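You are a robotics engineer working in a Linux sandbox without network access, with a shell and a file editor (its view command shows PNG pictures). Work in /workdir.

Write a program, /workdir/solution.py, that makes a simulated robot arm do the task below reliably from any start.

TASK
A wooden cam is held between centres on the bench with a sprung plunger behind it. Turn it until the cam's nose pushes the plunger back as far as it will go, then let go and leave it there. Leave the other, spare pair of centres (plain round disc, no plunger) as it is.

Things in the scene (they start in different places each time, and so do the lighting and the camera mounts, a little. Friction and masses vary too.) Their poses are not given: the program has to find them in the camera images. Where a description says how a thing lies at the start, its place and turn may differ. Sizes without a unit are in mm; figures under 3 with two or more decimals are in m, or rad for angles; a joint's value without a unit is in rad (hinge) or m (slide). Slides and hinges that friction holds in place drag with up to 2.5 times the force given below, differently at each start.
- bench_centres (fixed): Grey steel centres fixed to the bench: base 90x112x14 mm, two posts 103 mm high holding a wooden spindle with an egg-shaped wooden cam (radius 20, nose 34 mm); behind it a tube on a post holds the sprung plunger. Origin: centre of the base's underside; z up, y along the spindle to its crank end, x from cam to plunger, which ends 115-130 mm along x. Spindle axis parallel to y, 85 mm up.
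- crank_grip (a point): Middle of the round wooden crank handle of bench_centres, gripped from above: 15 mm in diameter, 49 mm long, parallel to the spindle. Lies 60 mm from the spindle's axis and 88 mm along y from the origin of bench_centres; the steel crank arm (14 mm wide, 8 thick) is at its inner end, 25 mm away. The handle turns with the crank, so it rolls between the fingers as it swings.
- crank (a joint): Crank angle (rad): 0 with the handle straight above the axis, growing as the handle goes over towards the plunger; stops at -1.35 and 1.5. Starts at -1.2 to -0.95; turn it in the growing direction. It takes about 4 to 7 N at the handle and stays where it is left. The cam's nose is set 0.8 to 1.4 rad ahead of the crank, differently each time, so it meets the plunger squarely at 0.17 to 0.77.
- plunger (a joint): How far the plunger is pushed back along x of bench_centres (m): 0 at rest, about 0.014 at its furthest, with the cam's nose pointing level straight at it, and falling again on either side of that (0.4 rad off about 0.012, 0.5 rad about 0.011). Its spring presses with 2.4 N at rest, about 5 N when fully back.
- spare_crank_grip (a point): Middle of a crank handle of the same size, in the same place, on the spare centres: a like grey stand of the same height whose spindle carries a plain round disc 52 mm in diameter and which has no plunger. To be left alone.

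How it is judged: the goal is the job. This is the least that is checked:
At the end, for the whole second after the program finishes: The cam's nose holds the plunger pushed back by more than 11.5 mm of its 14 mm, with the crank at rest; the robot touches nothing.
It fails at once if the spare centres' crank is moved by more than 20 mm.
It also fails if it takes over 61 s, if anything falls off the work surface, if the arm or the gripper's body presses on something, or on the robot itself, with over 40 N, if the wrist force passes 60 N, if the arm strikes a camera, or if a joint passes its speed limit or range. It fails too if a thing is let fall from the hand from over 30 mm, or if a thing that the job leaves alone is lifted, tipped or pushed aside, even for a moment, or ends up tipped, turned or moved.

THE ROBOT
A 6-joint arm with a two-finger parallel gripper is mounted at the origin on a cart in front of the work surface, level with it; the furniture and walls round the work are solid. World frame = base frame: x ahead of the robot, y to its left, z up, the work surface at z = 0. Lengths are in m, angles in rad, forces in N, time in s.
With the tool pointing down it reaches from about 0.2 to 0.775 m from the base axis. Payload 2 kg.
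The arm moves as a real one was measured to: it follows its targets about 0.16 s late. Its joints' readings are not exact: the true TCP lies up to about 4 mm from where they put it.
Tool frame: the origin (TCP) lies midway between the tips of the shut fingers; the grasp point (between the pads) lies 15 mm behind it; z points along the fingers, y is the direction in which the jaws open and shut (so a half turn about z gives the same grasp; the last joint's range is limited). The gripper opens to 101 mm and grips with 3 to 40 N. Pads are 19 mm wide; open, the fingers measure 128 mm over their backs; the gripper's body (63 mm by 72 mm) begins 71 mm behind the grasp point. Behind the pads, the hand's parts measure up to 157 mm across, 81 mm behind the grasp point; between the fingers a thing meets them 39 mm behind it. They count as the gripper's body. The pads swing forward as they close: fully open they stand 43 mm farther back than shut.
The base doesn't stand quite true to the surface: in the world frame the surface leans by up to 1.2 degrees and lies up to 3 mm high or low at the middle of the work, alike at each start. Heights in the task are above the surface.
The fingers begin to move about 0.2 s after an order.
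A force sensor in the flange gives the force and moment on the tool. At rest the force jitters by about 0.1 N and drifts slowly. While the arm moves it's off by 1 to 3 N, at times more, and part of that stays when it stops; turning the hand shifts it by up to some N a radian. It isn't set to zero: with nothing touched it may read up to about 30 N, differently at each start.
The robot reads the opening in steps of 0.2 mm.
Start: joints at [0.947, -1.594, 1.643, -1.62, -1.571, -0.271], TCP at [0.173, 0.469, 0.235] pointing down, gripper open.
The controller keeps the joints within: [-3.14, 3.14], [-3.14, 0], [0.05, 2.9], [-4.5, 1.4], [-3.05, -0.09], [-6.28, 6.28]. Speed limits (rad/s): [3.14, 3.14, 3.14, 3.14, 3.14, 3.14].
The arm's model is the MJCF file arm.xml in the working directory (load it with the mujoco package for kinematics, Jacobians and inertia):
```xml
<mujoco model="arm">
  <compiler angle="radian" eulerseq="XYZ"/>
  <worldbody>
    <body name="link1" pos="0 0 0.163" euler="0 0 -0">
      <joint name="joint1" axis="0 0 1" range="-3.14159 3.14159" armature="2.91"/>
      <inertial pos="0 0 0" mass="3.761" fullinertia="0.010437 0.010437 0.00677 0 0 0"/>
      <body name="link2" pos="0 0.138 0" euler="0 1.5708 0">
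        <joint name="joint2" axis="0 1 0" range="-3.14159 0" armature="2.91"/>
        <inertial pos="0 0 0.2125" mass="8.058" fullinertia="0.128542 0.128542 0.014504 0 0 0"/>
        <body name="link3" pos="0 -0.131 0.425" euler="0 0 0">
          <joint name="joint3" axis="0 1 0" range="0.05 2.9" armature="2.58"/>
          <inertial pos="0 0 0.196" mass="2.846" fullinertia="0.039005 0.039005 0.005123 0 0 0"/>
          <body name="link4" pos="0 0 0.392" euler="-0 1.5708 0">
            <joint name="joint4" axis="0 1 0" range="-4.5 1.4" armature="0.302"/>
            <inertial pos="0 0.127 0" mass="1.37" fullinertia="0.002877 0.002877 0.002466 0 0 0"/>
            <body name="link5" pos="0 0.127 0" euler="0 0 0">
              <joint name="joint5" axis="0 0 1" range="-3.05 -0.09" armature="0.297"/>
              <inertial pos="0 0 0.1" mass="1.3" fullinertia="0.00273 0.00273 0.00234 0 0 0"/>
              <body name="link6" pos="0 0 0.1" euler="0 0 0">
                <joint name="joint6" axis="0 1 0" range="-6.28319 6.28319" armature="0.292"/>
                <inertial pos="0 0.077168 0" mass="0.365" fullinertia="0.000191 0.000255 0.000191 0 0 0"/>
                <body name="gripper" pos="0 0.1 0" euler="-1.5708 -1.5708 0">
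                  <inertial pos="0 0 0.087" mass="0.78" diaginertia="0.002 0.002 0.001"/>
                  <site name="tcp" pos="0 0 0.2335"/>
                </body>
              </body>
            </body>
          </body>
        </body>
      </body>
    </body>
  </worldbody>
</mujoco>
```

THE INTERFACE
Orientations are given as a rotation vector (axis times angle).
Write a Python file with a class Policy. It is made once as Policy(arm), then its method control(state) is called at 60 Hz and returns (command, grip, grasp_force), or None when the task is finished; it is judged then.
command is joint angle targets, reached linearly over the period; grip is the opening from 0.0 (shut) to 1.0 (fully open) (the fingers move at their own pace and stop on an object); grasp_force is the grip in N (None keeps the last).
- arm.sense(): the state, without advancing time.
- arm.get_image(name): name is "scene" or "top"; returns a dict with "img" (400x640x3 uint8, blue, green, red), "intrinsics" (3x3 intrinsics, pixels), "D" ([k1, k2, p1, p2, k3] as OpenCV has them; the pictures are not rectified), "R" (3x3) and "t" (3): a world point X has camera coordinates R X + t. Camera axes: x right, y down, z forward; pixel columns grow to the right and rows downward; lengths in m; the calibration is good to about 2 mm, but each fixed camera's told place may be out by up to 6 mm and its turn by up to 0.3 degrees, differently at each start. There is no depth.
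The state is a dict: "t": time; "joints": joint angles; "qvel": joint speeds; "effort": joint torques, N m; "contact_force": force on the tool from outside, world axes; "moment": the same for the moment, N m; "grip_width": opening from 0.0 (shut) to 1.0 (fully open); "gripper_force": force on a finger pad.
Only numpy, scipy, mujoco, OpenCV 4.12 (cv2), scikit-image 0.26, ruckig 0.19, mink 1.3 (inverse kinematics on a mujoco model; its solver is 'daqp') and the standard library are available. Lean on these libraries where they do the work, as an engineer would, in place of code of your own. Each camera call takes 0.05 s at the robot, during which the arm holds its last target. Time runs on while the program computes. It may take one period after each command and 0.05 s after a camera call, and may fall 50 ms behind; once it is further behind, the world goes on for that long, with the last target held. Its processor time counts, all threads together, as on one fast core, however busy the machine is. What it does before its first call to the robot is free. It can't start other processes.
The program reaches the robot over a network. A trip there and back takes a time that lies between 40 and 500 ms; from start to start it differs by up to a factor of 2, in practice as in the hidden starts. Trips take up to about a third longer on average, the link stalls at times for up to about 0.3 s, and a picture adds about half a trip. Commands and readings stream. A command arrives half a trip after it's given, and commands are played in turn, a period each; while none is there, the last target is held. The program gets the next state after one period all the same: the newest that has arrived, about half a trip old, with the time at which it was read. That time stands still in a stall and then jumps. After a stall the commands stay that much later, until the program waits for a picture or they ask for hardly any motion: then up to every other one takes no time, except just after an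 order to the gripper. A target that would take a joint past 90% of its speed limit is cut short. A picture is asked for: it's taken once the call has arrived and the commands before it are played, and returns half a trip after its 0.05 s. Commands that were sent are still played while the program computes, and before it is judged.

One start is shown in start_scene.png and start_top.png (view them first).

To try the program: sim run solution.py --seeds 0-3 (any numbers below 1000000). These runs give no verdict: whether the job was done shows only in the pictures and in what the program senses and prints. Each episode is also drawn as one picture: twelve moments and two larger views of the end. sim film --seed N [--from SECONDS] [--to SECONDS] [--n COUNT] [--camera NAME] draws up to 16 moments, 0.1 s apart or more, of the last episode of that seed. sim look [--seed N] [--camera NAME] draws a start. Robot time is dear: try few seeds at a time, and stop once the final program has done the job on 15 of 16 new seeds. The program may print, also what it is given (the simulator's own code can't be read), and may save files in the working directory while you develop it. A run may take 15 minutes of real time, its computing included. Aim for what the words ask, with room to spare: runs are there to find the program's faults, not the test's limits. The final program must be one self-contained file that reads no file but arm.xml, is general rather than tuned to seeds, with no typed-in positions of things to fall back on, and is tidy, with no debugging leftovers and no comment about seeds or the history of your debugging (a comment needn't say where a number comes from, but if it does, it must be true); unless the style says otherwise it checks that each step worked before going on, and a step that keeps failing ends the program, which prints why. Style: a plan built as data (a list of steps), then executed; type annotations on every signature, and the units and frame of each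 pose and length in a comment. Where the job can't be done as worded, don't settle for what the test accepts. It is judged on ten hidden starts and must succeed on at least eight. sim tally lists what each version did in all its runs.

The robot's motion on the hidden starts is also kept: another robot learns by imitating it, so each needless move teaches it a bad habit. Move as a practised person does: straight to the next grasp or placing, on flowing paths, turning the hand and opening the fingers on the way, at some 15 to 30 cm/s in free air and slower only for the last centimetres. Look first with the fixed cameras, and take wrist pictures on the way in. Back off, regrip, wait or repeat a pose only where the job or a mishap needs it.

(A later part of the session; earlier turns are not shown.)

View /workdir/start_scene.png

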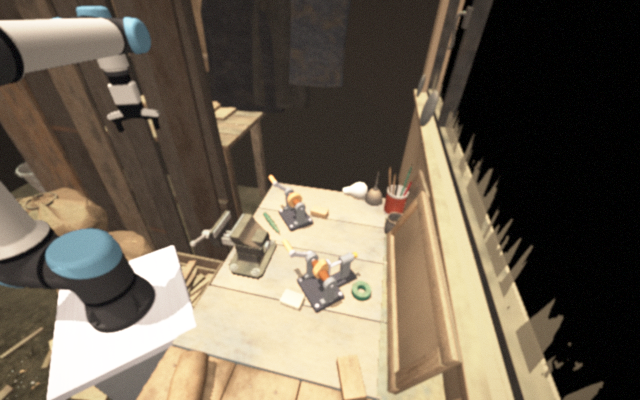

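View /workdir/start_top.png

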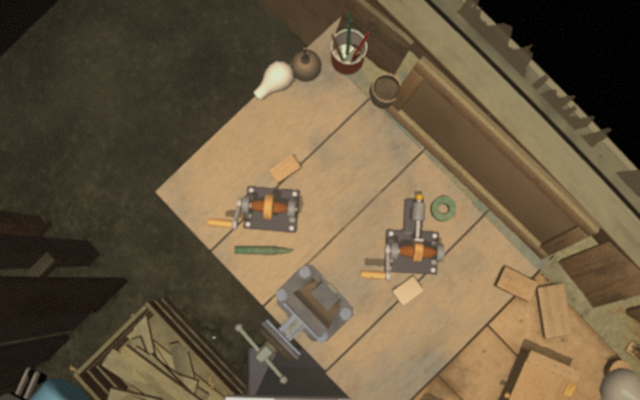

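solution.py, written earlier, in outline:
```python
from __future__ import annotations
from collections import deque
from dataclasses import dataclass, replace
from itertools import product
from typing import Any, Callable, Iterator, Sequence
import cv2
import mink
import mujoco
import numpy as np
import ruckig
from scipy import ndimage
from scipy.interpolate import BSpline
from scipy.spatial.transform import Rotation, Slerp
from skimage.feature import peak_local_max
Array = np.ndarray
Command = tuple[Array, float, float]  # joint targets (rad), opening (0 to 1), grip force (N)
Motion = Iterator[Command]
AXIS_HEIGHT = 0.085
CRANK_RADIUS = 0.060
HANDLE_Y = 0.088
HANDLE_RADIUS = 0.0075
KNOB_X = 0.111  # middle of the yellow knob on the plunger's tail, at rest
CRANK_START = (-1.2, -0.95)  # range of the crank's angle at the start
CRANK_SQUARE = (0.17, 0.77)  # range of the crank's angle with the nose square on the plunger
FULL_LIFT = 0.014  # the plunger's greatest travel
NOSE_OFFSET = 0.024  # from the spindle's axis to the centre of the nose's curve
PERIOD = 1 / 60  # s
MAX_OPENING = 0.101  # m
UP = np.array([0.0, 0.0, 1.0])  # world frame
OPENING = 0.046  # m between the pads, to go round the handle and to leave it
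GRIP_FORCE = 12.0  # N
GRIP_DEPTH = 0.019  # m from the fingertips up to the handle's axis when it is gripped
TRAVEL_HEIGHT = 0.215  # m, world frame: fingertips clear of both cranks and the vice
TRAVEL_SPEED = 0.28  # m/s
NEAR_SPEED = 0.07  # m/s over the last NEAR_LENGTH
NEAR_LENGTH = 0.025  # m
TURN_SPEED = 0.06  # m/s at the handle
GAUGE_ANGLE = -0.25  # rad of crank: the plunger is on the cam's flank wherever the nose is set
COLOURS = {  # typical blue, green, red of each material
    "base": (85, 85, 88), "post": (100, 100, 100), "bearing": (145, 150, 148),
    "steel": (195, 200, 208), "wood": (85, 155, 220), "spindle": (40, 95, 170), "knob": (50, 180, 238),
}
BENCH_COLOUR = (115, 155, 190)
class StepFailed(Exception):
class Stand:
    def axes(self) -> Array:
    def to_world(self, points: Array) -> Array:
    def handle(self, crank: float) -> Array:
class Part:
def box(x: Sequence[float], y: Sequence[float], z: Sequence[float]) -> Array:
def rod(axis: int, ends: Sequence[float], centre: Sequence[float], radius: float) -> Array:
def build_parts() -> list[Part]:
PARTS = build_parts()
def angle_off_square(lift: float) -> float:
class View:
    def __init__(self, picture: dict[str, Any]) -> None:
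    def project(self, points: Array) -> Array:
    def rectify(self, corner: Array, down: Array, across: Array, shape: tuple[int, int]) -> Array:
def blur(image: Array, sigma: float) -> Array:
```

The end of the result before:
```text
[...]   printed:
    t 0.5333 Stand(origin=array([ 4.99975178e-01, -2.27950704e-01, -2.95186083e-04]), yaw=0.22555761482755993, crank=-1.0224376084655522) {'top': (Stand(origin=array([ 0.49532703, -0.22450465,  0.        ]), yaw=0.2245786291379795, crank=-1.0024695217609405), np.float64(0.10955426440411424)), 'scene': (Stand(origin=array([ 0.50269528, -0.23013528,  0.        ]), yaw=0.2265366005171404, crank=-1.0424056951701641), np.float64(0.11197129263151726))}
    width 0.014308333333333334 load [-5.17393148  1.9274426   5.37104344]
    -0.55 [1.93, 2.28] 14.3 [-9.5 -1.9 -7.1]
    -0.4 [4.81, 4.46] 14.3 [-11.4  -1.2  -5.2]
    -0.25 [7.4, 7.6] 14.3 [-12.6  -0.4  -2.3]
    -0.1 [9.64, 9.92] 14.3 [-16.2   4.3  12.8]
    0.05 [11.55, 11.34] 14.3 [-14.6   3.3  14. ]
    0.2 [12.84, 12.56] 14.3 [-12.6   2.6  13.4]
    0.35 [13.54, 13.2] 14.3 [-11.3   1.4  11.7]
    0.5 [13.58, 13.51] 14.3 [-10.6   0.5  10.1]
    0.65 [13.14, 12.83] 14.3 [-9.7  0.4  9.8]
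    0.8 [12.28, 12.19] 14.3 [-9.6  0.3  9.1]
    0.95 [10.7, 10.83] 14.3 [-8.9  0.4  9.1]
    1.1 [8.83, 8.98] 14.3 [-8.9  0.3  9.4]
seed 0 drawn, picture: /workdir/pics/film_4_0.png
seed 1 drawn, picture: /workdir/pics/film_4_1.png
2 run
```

View /workdir/pics/film_4_0.png

```bash
cd /workdir; cat > dev/plot.py <<'E'
import pickle,glob,sys,numpy as np,cv2
sys.path.insert(0,'.')
from solution import *
def load(f):
    d=pickle.load(open(f,'rb'));st=Stand(**d['stand']);h=Hand()
    def fk(q): h.measured.update(np.array(q));return (h.measured.get_transform_frame_to_world('tcp','site').translation()-st.origin)@st.axes
    rows=[]
    for ph,s,c,cr in d['log']:
        if c is None: continue
        rows.append((ph,s['t'],fk(c[0])*1e3,fk(s['joints'])*1e3,s['grip_width']*101,c[1]*101,s['gripper_force'],(s['contact_force']-d['f0'])@st.axes,cr))
    return d,rows
if __name__=='__main__':
  np.set_printoptions(precision=1,suppress=True)
  for f in sys.argv[4:]:
    d,rows=load(f);print(f)
    for r in rows[::int(sys.argv[3])]:
        if float(sys.argv[1])<r[1]<float(sys.argv[2]): print(r[0],f'{r[1]:.2f}',r[2],r[3]-r[2],f'w {r[4]:.1f}/{r[5]:.0f} gf {r[6]:.1f}',r[7],f'{r[8]:.2f}')
E
python dev/plot.py 2.8 9 4 data/e_*
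python - <<'E'
import pickle,glob,cv2,numpy as np,sys
sys.path.insert(0,'.')
from solution import *
rows=[]
for f in sorted(glob.glob('data/e_*')):
    d=pickle.load(open(f,'rb'));st=Stand(**d['stand'])
    for n,h in (('top',75),('scene',55)):
        r=[]
        for i in (0,2,5,8):
            v=View(d['pics'][i][1][n]);u,w=v.project(st.to_world(np.array([[.03,.03,.1]])))[0].astype(int)
            r.append(cv2.resize(d['pics'][i][1][n]['img'][w-h:w+h,u-h:u+h],(420,420),interpolation=cv2.INTER_CUBIC))
        rows.append(np.hstack(r))
cv2.imwrite('/tmp/a.png',np.vstack(rows))
E
```

View /tmp/a.png

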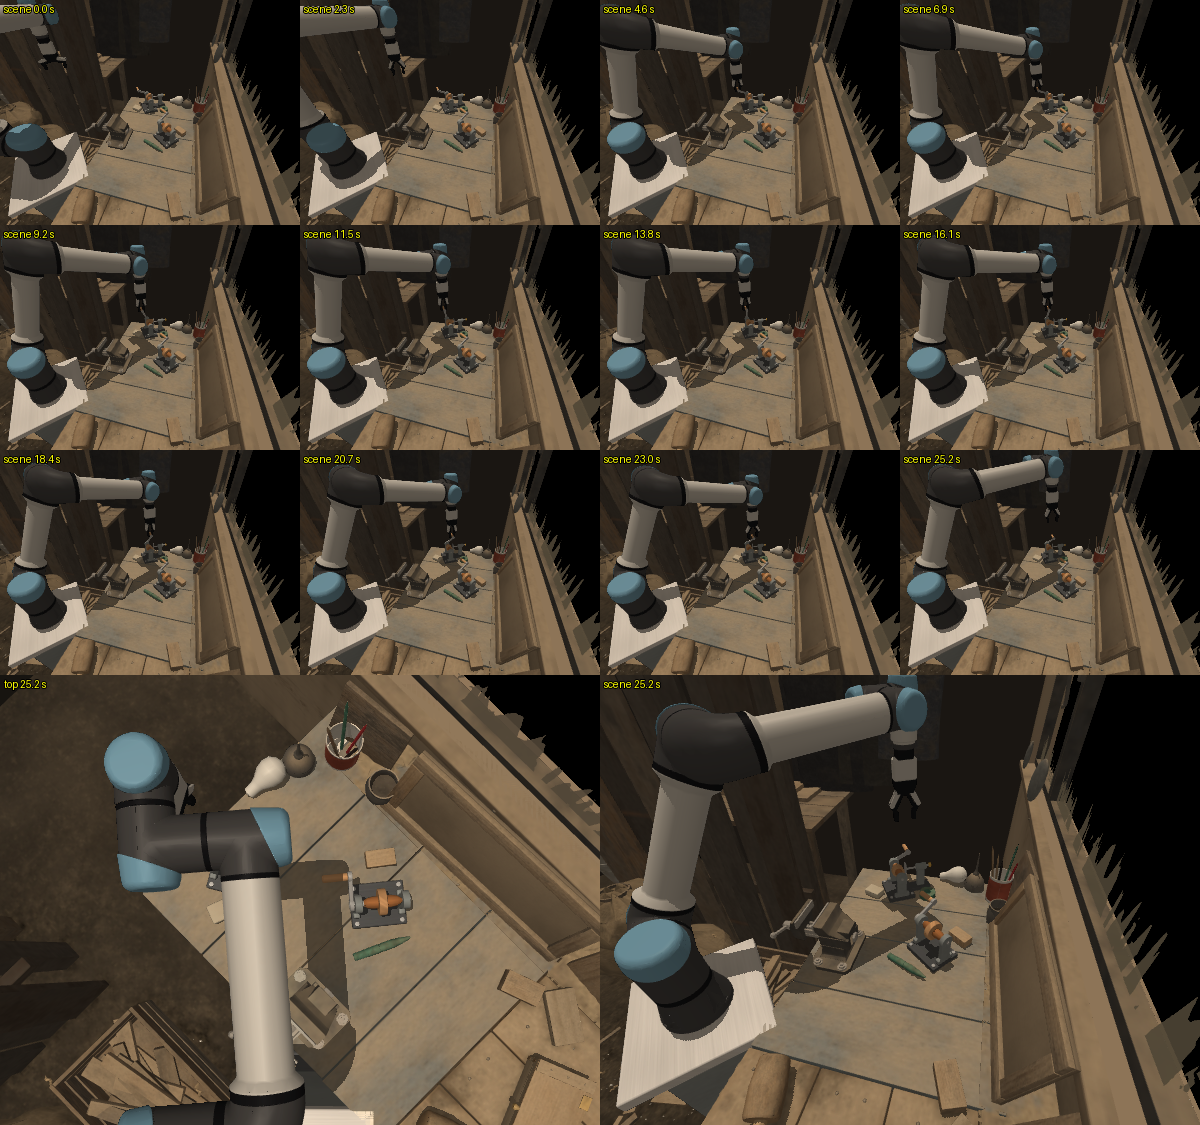

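```text
data/e_0.500_1799218691.pkl
reach 2.85 [-70.6 203.2 218.8] [-13.   82.9   2.6] w 46.0/46 gf 0.0 [ 0.1 -0.6  0.2] -1.02
reach 2.92 [-67.5 184.8 218.2] [-13.1  82.9   2.6] w 46.0/46 gf 0.0 [-0.8 -0.5 -0.2] -1.02
reach 2.99 [-64.4 166.4 217.7] [-12.7  80.6   2.6] w 46.0/46 gf 0.0 [-0.9 -0.3 -0.3] -1.02
reach 3.06 [-61.3 148.  217.1] [-12.7  80.6   2.6] w 46.0/46 gf 0.0 [-0.5 -0.7 -0.4] -1.02
reach 3.12 [-58.2 129.7 215.5] [-13.1  82.8   3.7] w 46.0/46 gf 0.0 [ 0.6 -0.5  0.2] -1.02
reach 3.18 [-55.2 111.9 210.8] [-13.   82.2   7.9] w 46.0/46 gf 0.0 [-0.1  0.1 -0.2] -1.02
reach 3.26 [-52.7  96.7 200.7] [-12.2  76.7  17.4] w 46.0/46 gf 0.0 [ 0.7  0.3 -0.4] -1.02
reach 3.33 [-51.4  88.9 185.3] [-10.4  66.1  32.1] w 46.0/46 gf 0.0 [-0.2  0.6 -0.1] -1.02
reach 3.37 [-51.2  88.  169.7] [-8.6 55.5 46.7] w 46.0/46 gf 0.0 [-0.6  0.2  0.2] -1.02
reach 3.45 [-51.2  88.  156.2] [-4.8 33.3 55.2] w 46.0/46 gf 0.0 [0.2 0.1 1.7] -1.02
reach 3.52 [-51.2  88.  145. ] [-2.4 18.2 57.7] w 46.0/46 gf 0.0 [-0.9 -0.7  1.2] -1.02
reach 3.59 [-51.2  88.  136. ] [-0.8  7.6 52.6] w 46.0/46 gf 0.0 [ 0.4 -1.  -0.7] -1.02
reach 3.64 [-51.2  88.  129.2] [-0.3  4.  48.9] w 46.0/46 gf 0.0 [ 1.  -0.9 -1.1] -1.02
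reach 3.72 [-51.2  88.  124.1] [-0.1  1.4 39.1] w 46.0/46 gf 0.0 [ 0.2 -0.2 -0.3] -1.02
reach 3.78 [-51.2  88.  119.4] [ 0.   0.5 32.1] w 46.0/46 gf 0.0 [ 0.5  0.4 -0.2] -1.02
reach 3.86 [-51.2  88.  114.7] [ 0.   0.2 25.9] w 46.0/46 gf 0.0 [ 0.1  0.3 -0.5] -1.02
reach 3.92 [-51.2  88.  110.1] [-0.   0.1 22.9] w 46.0/46 gf 0.0 [-0.1 -0.  -0.5] -1.02
reach 3.99 [-51.2  88.  105.4] [-0.   0.  21.5] w 46.0/46 gf 0.0 [-0.5  0.3 -0.1] -1.02
reach 4.05 [-51.2  88.  101.1] [ 0.   0.  21.1] w 46.0/46 gf 0.0 [ 0.1  0.6 -0. ] -1.02
reach 4.12 [-51.2  88.   98.3] [ 0.  -0.  18.9] w 46.0/46 gf 0.0 [0.5 0.  0.4] -1.02
reach 4.19 [-51.2  88.   97.4] [ 0.  -0.  14.5] w 46.0/46 gf 0.0 [-0.2 -0.2  0.1] -1.02
grip 4.26 [-51.2  88.   97.3] [ 0.  -0.   9.9] w 46.0/0 gf 0.0 [ 0.1 -0.5  0.1] -1.02
grip 4.33 [-51.2  88.   97.3] [-0.   0.   5.8] w 46.0/0 gf 0.0 [ 0.   0.2 -0.2] -1.02
grip 4.38 [-51.2  88.   97.3] [-0.   0.   3.2] w 46.0/0 gf 0.0 [ 0.2  0.5 -0.2] -1.02
grip 4.46 [-51.2  88.   97.3] [-0.   0.1  1.3] w 46.0/0 gf 0.0 [-0.2 -0.2  0.1] -1.02
grip 4.53 [-51.2  88.   97.3] [-0.   0.   0.6] w 46.0/0 gf 0.0 [ 0.5  0.1 -0.1] -1.02
grip 4.57 [-51.2  88.   97.3] [-0.   0.   0.3] w 46.0/0 gf 0.0 [ 0.2  0.2 -0.1] -1.02
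grip 4.66 [-51.2  88.   97.3] [-0.   0.   0.1] w 35.8/0 gf 0.0 [ 0.1 -0.2 -0.4] -1.02
grip 4.72 [-51.2  88.   97.3] [-0.  0.  0.] w 27.2/0 gf 0.0 [ 0.1 -0.1 -0.1] -1.02
grip 4.79 [-51.2  88.   97.3] [-0.  0.  0.] w 18.8/0 gf 0.0 [-0.   0.1  0.1] -1.02
grip 4.86 [-51.2  88.   97.3] [-0.4  0.   0. ] w 14.3/0 gf 13.4 [-5.2  2.6  6.8] -1.02
grip 4.90 [-51.2  88.   97.3] [-0.4  0.   0.1] w 14.3/0 gf 13.2 [-5.3  1.9  5.8] -1.02
grip 4.97 [-51.2  88.   97.3] [-0.4 -0.   0.1] w 14.3/0 gf 13.2 [-5.2  1.8  5.6] -1.02
grip 5.04 [-51.2  88.   97.3] [-0.4 -0.   0.1] w 14.3/0 gf 13.2 [-5.2  2.1  5.8] -1.02
grip 5.12 [-51.2  88.   97.3] [-0.4  0.   0.1] w 14.3/0 gf 13.2 [-5.   1.9  5.7] -1.02
grip 5.19 [-51.2  88.   97.3] [-0.4 -0.   0.1] w 14.3/0 gf 13.2 [-5.3  1.9  5.7] -1.02
grip 5.25 [-51.2  88.   97.3] [-0.4  0.   0.1] w 14.3/0 gf 13.2 [-5.4  1.9  5.3] -1.02
grip 5.32 [-51.2  88.   97.3] [-0.4  0.   0.1] w 14.3/0 gf 13.2 [-5.   1.8  5.9] -1.02
grip 5.38 [-51.2  88.   97.3] [-0.4  0.   0.1] w 14.3/0 gf 13.2 [-5.2  2.   5.9] -1.02
grip 5.46 [-51.2  88.   97.3] [-0.4 -0.   0.1] w 14.3/0 gf 13.2 [-5.   1.9  5.3] -1.02
grip 5.52 [-51.2  88.   97.3] [-0.4 -0.   0.1] w 14.3/0 gf 13.2 [-5.   1.6  5.7] -1.02
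grip 5.58 [-51.2  88.   97.3] [-0.4  0.   0.1] w 14.3/0 gf 13.2 [-5.4  2.2  5.8] -1.02
grip 5.66 [-51.2  88.   97.3] [-0.4  0.   0.1] w 14.3/0 gf 13.2 [-5.4  2.1  5.8] -1.02
grip 5.72 [-51.2  88.   97.3] [-0.4  0.   0.1] w 14.3/0 gf 13.2 [-5.2  1.9  5.7] -1.02
grip 5.79 [-51.2  88.   97.3] [-0.4  0.   0.1] w 14.3/0 gf 13.2 [-5.3  1.8  5.3] -1.02
grip 5.86 [-51.2  88.   97.3] [-0.4  0.   0.1] w 14.3/0 gf 13.2 [-5.   1.9  5.2] -1.02
grip 5.92 [-51.2  88.   97.3] [-0.4 -0.   0.1] w 14.3/0 gf 13.2 [-5.2  1.5  5.4] -1.02
turn 5.97 [-51.2  88.   97.3] [-0.4  0.   0.1] w 14.3/0 gf 13.2 [-5.3  2.3  5.6] -1.02
turn 6.03 [-51.1  88.   97.4] [-0.4  0.  -0.1] w 14.3/0 gf 13.2 [-5.3  1.8  5.7] -1.02
turn 6.12 [-50.7  88.   98.2] [-0.8  0.  -0.8] w 14.3/0 gf 13.2 [-4.9  1.9  5.4] -1.01
turn 6.19 [-49.9  88.   99.7] [-1.7  0.  -2.3] w 14.3/0 gf 13.2 [-5.   1.8  5.1] -0.98
turn 6.26 [-48.4  88.  102.1] [-3.1  0.1 -4.6] w 14.3/0 gf 12.9 [-5.1  1.5  2.9] -0.94
turn 6.33 [-46.4  88.  105.1] [-5.1  0.1 -7.5] w 14.3/0 gf 12.0 [-4.9 -1.1 -4.8] -0.88
turn 6.38 [-43.8  88.  108.5] [ -7.5   0.2 -10.4] w 14.3/0 gf 11.4 [ -4.8  -3.1 -10.6] -0.82
turn 6.45 [-41.   88.  111.9] [ -9.5   0.2 -12.3] w 14.3/0 gf 11.5 [ -5.2  -3.  -10.2] -0.75
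turn 6.51 [-38.1  88.  114.9] [-11.2   0.2 -13.4] w 14.3/0 gf 11.4 [-5.6 -3.1 -9.7] -0.69
turn 6.59 [-35.4  88.  117.4] [-11.4   0.1 -12.3] w 14.3/0 gf 11.3 [-7.2 -2.3 -9. ] -0.63
turn 6.66 [-33.4  88.  119.1] [-11.    0.1 -10.8] w 14.3/0 gf 11.3 [-8.6 -1.9 -7.8] -0.59
turn 6.72 [-32.1  88.  120.1] [-9.8  0.1 -9. ] w 14.3/0 gf 11.3 [-8.9 -2.  -6.5] -0.56
turn 6.78 [-31.5  88.  120.6] [-8.7  0.1 -7.6] w 14.3/0 gf 11.2 [-8.9 -1.5 -6.8] -0.55
turn 6.85 [-31.4  88.  120.7] [-6.3  0.1 -5.1] w 14.3/0 gf 11.0 [-8.9 -1.  -6.4] -0.55
turn 6.92 [-31.4  88.  120.7] [-4.2  0.1 -3.3] w 14.3/0 gf 11.0 [-9.8 -1.4 -7.2] -0.55
turn 6.99 [-31.4  88.  120.7] [-2.9  0.1 -2.1] w 14.3/0 gf 11.0 [-9.4 -1.7 -7.1] -0.55
turn 7.06 [-31.4  88.  120.7] [-2.1  0.1 -1.4] w 14.3/0 gf 11.0 [-9.5 -1.9 -7.4] -0.55
turn 7.51 [-31.3  88.  120.7] [-1.5  0.  -0.9] w 14.3/0 gf 11.1 [-9.7 -2.8 -7.8] -0.55
turn 7.59 [-31.  88. 121.] [-1.8  0.  -1.2] w 14.3/0 gf 11.1 [-9.6 -2.8 -8. ] -0.54
turn 7.66 [-30.   88.  121.7] [-2.8  0.  -1.9] w 14.3/0 gf 11.1 [-10.   -2.5  -7.6] -0.52
turn 7.72 [-28.4  88.  122.8] [-4.4  0.  -3. ] w 14.3/0 gf 11.1 [-9.3 -2.8 -8.1] -0.49
turn 7.77 [-26.5  88.  124.1] [-6.2  0.  -4.2] w 14.3/0 gf 11.1 [-9.6 -2.7 -7.8] -0.46
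turn 7.86 [-24.8  88.  125.1] [-7.2  0.1 -4.7] w 14.3/0 gf 11.2 [-10.   -2.5  -7.5] -0.43
turn 7.92 [-23.8  88.  125.7] [-7.2  0.1 -4.6] w 14.3/0 gf 11.2 [-10.8  -2.3  -6.9] -0.41
turn 7.97 [-23.4  88.  125.9] [-6.6  0.1 -4. ] w 14.3/0 gf 11.2 [-10.4  -2.1  -6.3] -0.40
turn 8.06 [-23.4  88.  125.9] [-4.7  0.1 -2.8] w 14.3/0 gf 11.4 [-11.6  -0.9  -5.4] -0.40
turn 8.11 [-23.4  88.  125.9] [-3.7  0.1 -2.1] w 14.3/0 gf 11.4 [-11.3  -1.5  -5.4] -0.40
turn 8.19 [-23.4  88.  125.9] [-2.4  0.  -1.4] w 14.3/0 gf 11.5 [-11.3  -0.8  -5.3] -0.40
turn 8.26 [-23.4  88.  125.9] [-1.9  0.1 -1.1] w 14.3/0 gf 11.4 [-11.5  -1.5  -5.2] -0.40
turn 8.72 [-23.3  88.  126. ] [-1.6  0.  -0.9] w 14.3/0 gf 11.4 [-11.4  -1.6  -5.8] -0.40
turn 8.77 [-22.8  88.  126.3] [-2.1  0.  -1.2] w 14.3/0 gf 11.4 [-11.1  -2.1  -5.4] -0.39
turn 8.85 [-21.5  88.  126.9] [-3.4  0.  -1.8] w 14.3/0 gf 11.4 [-11.2  -1.6  -5.8] -0.37
turn 8.92 [-19.7  88.  127.8] [-5.2  0.  -2.7] w 14.3/0 gf 11.4 [-11.7  -1.5  -5.8] -0.33
turn 8.98 [-17.7  88.  128.8] [-6.9  0.  -3.5] w 14.3/0 gf 11.4 [-11.8  -1.5  -5.6] -0.30
data/e_0.629_1799218693.pkl
reach 2.82 [-65.1  91.4 202.4] [-80.7  22.2  14.7] w 46.0/46 gf 0.0 [ 0.5  0.  -0.1] -1.09
reach 2.88 [-54.7  88.7 188.1] [-75.3  20.8  28.4] w 46.0/46 gf 0.0 [ 0.6 -0.5 -0.3] -1.09
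reach 2.95 [-52.3  88.  171.9] [-57.4  16.   43.2] w 46.0/46 gf 0.0 [0.5 0.1 0.9] -1.09
reach 3.01 [-52.3  88.  157.6] [-41.9  11.9  54.9] w 46.0/46 gf 0.0 [-0.3 -1.4  1.1] -1.09
reach 3.08 [-52.3  88.  145.5] [-23.6   7.   59.7] w 46.0/46 gf 0.0 [1.5 0.4 1.6] -1.09
reach 3.12 [-52.3  88.  135.7] [-15.4   4.7  63. ] w 46.0/46 gf 0.0 [ 1.7 -0.4  0.6] -1.09
reach 3.22 [-52.3  88.  128. ] [-5.   1.6 52.1] w 46.0/46 gf 0.0 [ 1.2 -1.1  0.8] -1.09
reach 3.27 [-52.3  88.  122.4] [-2.3  0.8 45.6] w 46.0/46 gf 0.0 [ 0.8 -0.2  0.1] -1.09
reach 3.35 [-52.3  88.  117.6] [-0.8  0.3 36.1] w 46.0/46 gf 0.0 [ 0.4 -1.1  0.1] -1.09
reach 3.42 [-52.3  88.  112.9] [-0.3  0.1 29.9] w 46.0/46 gf 0.0 [-0.1 -0.5 -0.2] -1.09
reach 3.47 [-52.3  88.  108.3] [-0.2  0.1 27.7] w 46.0/46 gf 0.0 [-0.3  0.1 -0.4] -1.09
reach 3.54 [-52.3  88.  103.6] [-0.1  0.  24.2] w 46.0/46 gf 0.0 [ 0.5 -0.3 -0.9] -1.09
reach 3.62 [-52.3  88.   99.1] [-0.   0.  22.2] w 46.0/46 gf 0.0 [ 0.1 -0.5 -0.6] -1.09
reach 3.67 [-52.3  88.   95.5] [ 0.   0.  21.2] w 46.0/46 gf 0.0 [-0.1 -0.1 -0.1] -1.09
reach 3.73 [-52.3  88.   93.9] [ 0.   0.  18.5] w 46.0/46 gf 0.0 [ 0.3 -0.1 -0.2] -1.09
reach 3.80 [-52.3  88.   93.7] [ 0.  0. 14.] w 46.0/46 gf 0.0 [ 0.5 -0.4  0.3] -1.09
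grip 3.88 [-52.3  88.   93.7] [0.  0.  8.9] w 46.0/0 gf 0.0 [ 0.5 -0.2  0. ] -1.09
grip 3.95 [-52.3  88.   93.7] [-0.  -0.   4.6] w 46.0/0 gf 0.0 [ 0.1  0.  -0.4] -1.09
grip 4.02 [-52.3  88.   93.7] [-0.  -0.   2.2] w 46.0/0 gf 0.0 [-0.4  0.2 -0.1] -1.09
grip 4.08 [-52.3  88.   93.7] [-0.1 -0.   0.9] w 46.0/0 gf 0.0 [ 0.1 -0.2 -0.1] -1.09
grip 4.14 [-52.3  88.   93.7] [-0.  -0.   0.4] w 46.0/0 gf 0.0 [ 0.  -0.4 -0.1] -1.09
grip 4.22 [-52.3  88.   93.7] [-0.  -0.   0.2] w 43.9/0 gf 0.0 [0.6 0.3 0.3] -1.09
grip 4.28 [-52.3  88.   93.7] [-0.  -0.   0.1] w 35.8/0 gf 0.0 [ 0.3  0.  -0.3] -1.09
grip 4.34 [-52.3  88.   93.7] [-0.  0.  0.] w 28.2/0 gf 0.0 [ 0.3  0.  -0. ] -1.09
grip 4.42 [-52.3  88.   93.7] [-0.5  0.1 -0. ] w 19.2/0 gf 8.9 [-17.1  -0.6  14.1] -1.09
grip 4.48 [-52.3  88.   93.7] [-1.4  0.2  0.2] w 17.4/0 gf 9.0 [-17.6  -3.2  13.5] -1.09
grip 4.54 [-52.3  88.   93.7] [-1.6  0.2  0.3] w 17.0/0 gf 9.0 [-17.5  -3.6  13.4] -1.09
grip 4.62 [-52.3  88.   93.7] [-1.6  0.2  0.3] w 17.0/0 gf 9.0 [-17.4  -3.9  13.1] -1.09
grip 4.67 [-52.3  88.   93.7] [-1.6  0.2  0.3] w 17.0/0 gf 9.0 [-17.4  -3.4  13. ] -1.09
grip 4.74 [-52.3  88.   93.7] [-1.6  0.2  0.3] w 17.0/0 gf 9.0 [-17.5  -3.6  13.3] -1.09
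grip 4.81 [-52.3  88.   93.7] [-1.6  0.2  0.3] w 17.0/0 gf 9.0 [-17.5  -3.8  13.3] -1.09
grip 4.88 [-52.3  88.   93.7] [-1.6  0.2  0.3] w 17.0/0 gf 9.0 [-17.5  -3.5  13.2] -1.09
grip 4.93 [-52.3  88.   93.7] [-1.6  0.2  0.3] w 17.0/0 gf 9.0 [-17.3  -3.4  13.3] -1.09
grip 5.01 [-52.3  88.   93.7] [-1.6  0.2  0.3] w 17.0/0 gf 9.0 [-17.3  -3.6  13.2] -1.09
grip 5.08 [-52.3  88.   93.7] [-1.6  0.2  0.2] w 17.0/0 gf 9.0 [-17.3  -3.6  13.4] -1.09
grip 5.15 [-52.3  88.   93.7] [-1.6  0.2  0.3] w 17.0/0 gf 9.0 [-17.5  -3.5  13.2] -1.09
grip 5.22 [-52.3  88.   93.7] [-1.6  0.2  0.3] w 17.0/0 gf 9.0 [-17.3  -3.6  13.5] -1.09
grip 5.28 [-52.3  88.   93.7] [-1.6  0.2  0.3] w 17.0/0 gf 9.0 [-17.4  -3.6  13.3] -1.09
grip 5.35 [-52.3  88.   93.7] [-1.6  0.2  0.3] w 17.0/0 gf 9.0 [-17.2  -3.2  13.8] -1.09
grip 5.42 [-52.3  88.   93.7] [-1.6  0.2  0.3] w 17.0/0 gf 9.0 [-17.3  -3.5  13.1] -1.09
grip 5.47 [-52.3  88.   93.7] [-1.6  0.2  0.3] w 17.0/0 gf 9.0 [-17.4  -3.4  13.3] -1.09
grip 5.51 [-52.3  88.   93.7] [-1.6  0.2  0.3] w 17.0/0 gf 9.0 [-17.4  -3.5  13.4] -1.09
centre 5.62 [-52.4  88.   93.7] [-1.5  0.2  0.3] w 17.0/0 gf 9.0 [-17.4  -3.5  13.6] -1.09
centre 5.67 [-53.   88.   93.7] [-0.8  0.2  0.3] w 17.0/0 gf 9.0 [-17.   -3.5  13.4] -1.09
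centre 5.74 [-53.2  88.   93.7] [-0.6  0.2  0.3] w 17.0/0 gf 9.0 [-17.1  -3.4  13.4] -1.09
centre 5.81 [-53.2  88.   93.7] [-0.6  0.3  0.3] w 17.0/0 gf 9.0 [-17.2  -3.   13.2] -1.09
centre 5.88 [-53.2  88.   93.7] [-0.9  0.3  0.3] w 16.6/0 gf 9.0 [-17.1  -3.4  13.9] -1.09
centre 5.95 [-53.2  88.   93.7] [-1.2  0.3  0.3] w 15.9/0 gf 9.0 [-16.9  -3.3  14. ] -1.09
centre 6.00 [-53.2  88.   93.7] [-1.3  0.3  0.3] w 15.7/0 gf 9.0 [-16.8  -3.2  14.4] -1.09
centre 6.08 [-53.2  88.   93.7] [-1.4  0.3  0.4] w 15.5/0 gf 9.0 [-17.2  -3.1  14.1] -1.09
centre 6.15 [-53.2  88.   93.7] [-1.5  0.3  0.4] w 15.3/0 gf 9.0 [-16.9  -3.3  14.1] -1.09
centre 6.19 [-53.2  88.   93.7] [-1.5  0.3  0.4] w 15.3/0 gf 8.9 [-17.2  -3.3  13.8] -1.09
centre 6.28 [-53.2  88.   93.7] [-1.5  0.3  0.4] w 15.3/0 gf 8.9 [-17.6  -3.3  14. ] -1.09
centre 6.33 [-53.2  88.   93.7] [-1.5  0.3  0.4] w 15.3/0 gf 8.9 [-17.   -3.6  14.3] -1.09
centre 6.41 [-53.2  88.   93.7] [-1.5  0.3  0.4] w 15.3/0 gf 8.9 [-17.1  -3.1  14.2] -1.09
centre 6.46 [-53.2  88.   93.7] [-1.5  0.3  0.4] w 15.3/0 gf 8.9 [-17.1  -3.4  14.1] -1.09
centre 6.54 [-53.2  88.   93.7] [-1.5  0.3  0.4] w 15.3/0 gf 8.9 [-17.2  -3.1  14.3] -1.09
centre 6.61 [-53.2  88.   93.7] [-1.5  0.3  0.4] w 15.3/0 gf 9.0 [-17.1  -2.9  14. ] -1.09
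centre 6.67 [-53.2  88.   93.7] [-1.5  0.3  0.4] w 15.3/0 gf 8.9 [-17.3  -3.2  14.4] -1.09
centre 6.73 [-53.2  88.   93.7] [-1.5  0.3  0.4] w 15.3/0 gf 9.0 [-16.9  -3.3  14.5] -1.09
turn 6.82 [-53.2  88.   93.8] [-1.6  0.3  0.3] w 15.3/0 gf 9.0 [-17.   -3.1  14.1] -1.09
turn 6.88 [-52.9  88.   94.3] [-1.8  0.3 -0.3] w 15.3/0 gf 9.0 [-17.4  -3.3  14.2] -1.08
turn 6.92 [-52.3  88.   95.7] [-2.5  0.3 -1.6] w 15.3/0 gf 9.0 [-17.3  -3.   14. ] -1.06
turn 7.01 [-51.1  88.   98. ] [-3.6  0.3 -3.9] w 15.3/0 gf 9.0 [-17.1  -3.4  14.2] -1.02
turn 7.08 [-49.4  88.  101. ] [-5.4  0.3 -6.8] w 15.1/0 gf 9.1 [-17.5  -3.1  12.6] -0.97
turn 7.15 [-47.1  88.  104.5] [ -7.6   0.2 -10.1] w 14.9/0 gf 9.7 [-19.   -2.8   7. ] -0.90
turn 7.21 [-44.6  88.  108.1] [-10.3   0.2 -13.2] w 14.5/0 gf 10.5 [-20.8  -1.9  -0.5] -0.84
turn 7.28 [-41.8  88.  111.5] [-12.3   0.2 -15. ] w 14.5/0 gf 10.9 [-20.8  -1.7  -0. ] -0.77
turn 7.34 [-38.9  88.  114.6] [-14.    0.2 -15.9] w 14.5/0 gf 11.4 [-22.2  -2.8   1.4] -0.70
turn 7.39 [-36.1  88.  117.3] [-15.4   0.2 -16.2] w 14.5/0 gf 12.1 [-24.1  -2.9   3.7] -0.65
turn 7.48 [-33.9  88.  119.2] [-14.5   0.2 -13.4] w 14.5/0 gf 13.1 [-25.8  -3.2   4.8] -0.60
turn 7.53 [-32.4  88.  120.4] [-14.1   0.2 -12.1] w 14.5/0 gf 13.6 [-26.7  -3.4   6.7] -0.57
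turn 7.62 [-31.6  88.  121. ] [-11.4   0.3  -8.5] w 14.5/0 gf 13.9 [-27.3  -4.2   9.7] -0.55
turn 7.67 [-31.4  88.  121.2] [-9.5  0.3 -6.5] w 14.5/0 gf 13.8 [-27.3  -4.3  10.5] -0.55
turn 7.75 [-31.4  88.  121.2] [-6.5  0.3 -3.5] w 14.5/0 gf 13.3 [-26.5  -4.4  12.4] -0.55
turn 7.81 [-31.4  88.  121.2] [-4.8  0.3 -2. ] w 14.5/0 gf 13.0 [-25.1  -4.3  12.7] -0.55
turn 7.88 [-31.4  88.  121.2] [-3.5  0.3 -0.9] w 14.5/0 gf 12.6 [-24.5  -4.6  13.6] -0.55
turn 8.43 [-31.4  88.  121.2] [-2.4  0.3 -0. ] w 14.5/0 gf 12.1 [-23.7  -4.2  12.9] -0.55
turn 8.47 [-31.1  88.  121.4] [-2.7  0.3 -0.2] w 14.5/0 gf 12.1 [-23.6  -4.   13.1] -0.55
turn 8.57 [-30.3  88.  122. ] [-3.5  0.3 -0.8] w 14.5/0 gf 12.1 [-23.6  -3.8  12.9] -0.53
turn 8.62 [-28.8  88.  123.1] [-5.   0.3 -1.8] w 14.5/0 gf 12.1 [-23.8  -4.4  13. ] -0.50
turn 8.69 [-27.   88.  124.3] [-6.7  0.3 -3. ] w 14.5/0 gf 12.0 [-23.8  -3.9  13. ] -0.47
turn 8.77 [-25.2  88.  125.4] [-8.3  0.3 -3.9] w 14.5/0 gf 12.1 [-23.6  -4.   12.8] -0.43
turn 8.82 [-24.   88.  126.1] [-9.1  0.3 -4.3] w 14.5/0 gf 12.1 [-24.3  -4.   12.6] -0.41
turn 8.89 [-23.4  88.  126.4] [-8.5  0.3 -3.8] w 14.5/0 gf 12.0 [-24.   -4.3  13.7] -0.40
turn 8.97 [-23.4  88.  126.4] [-6.8  0.3 -2.6] w 14.5/0 gf 11.8 [-23.4  -4.8  14.4] -0.40
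```

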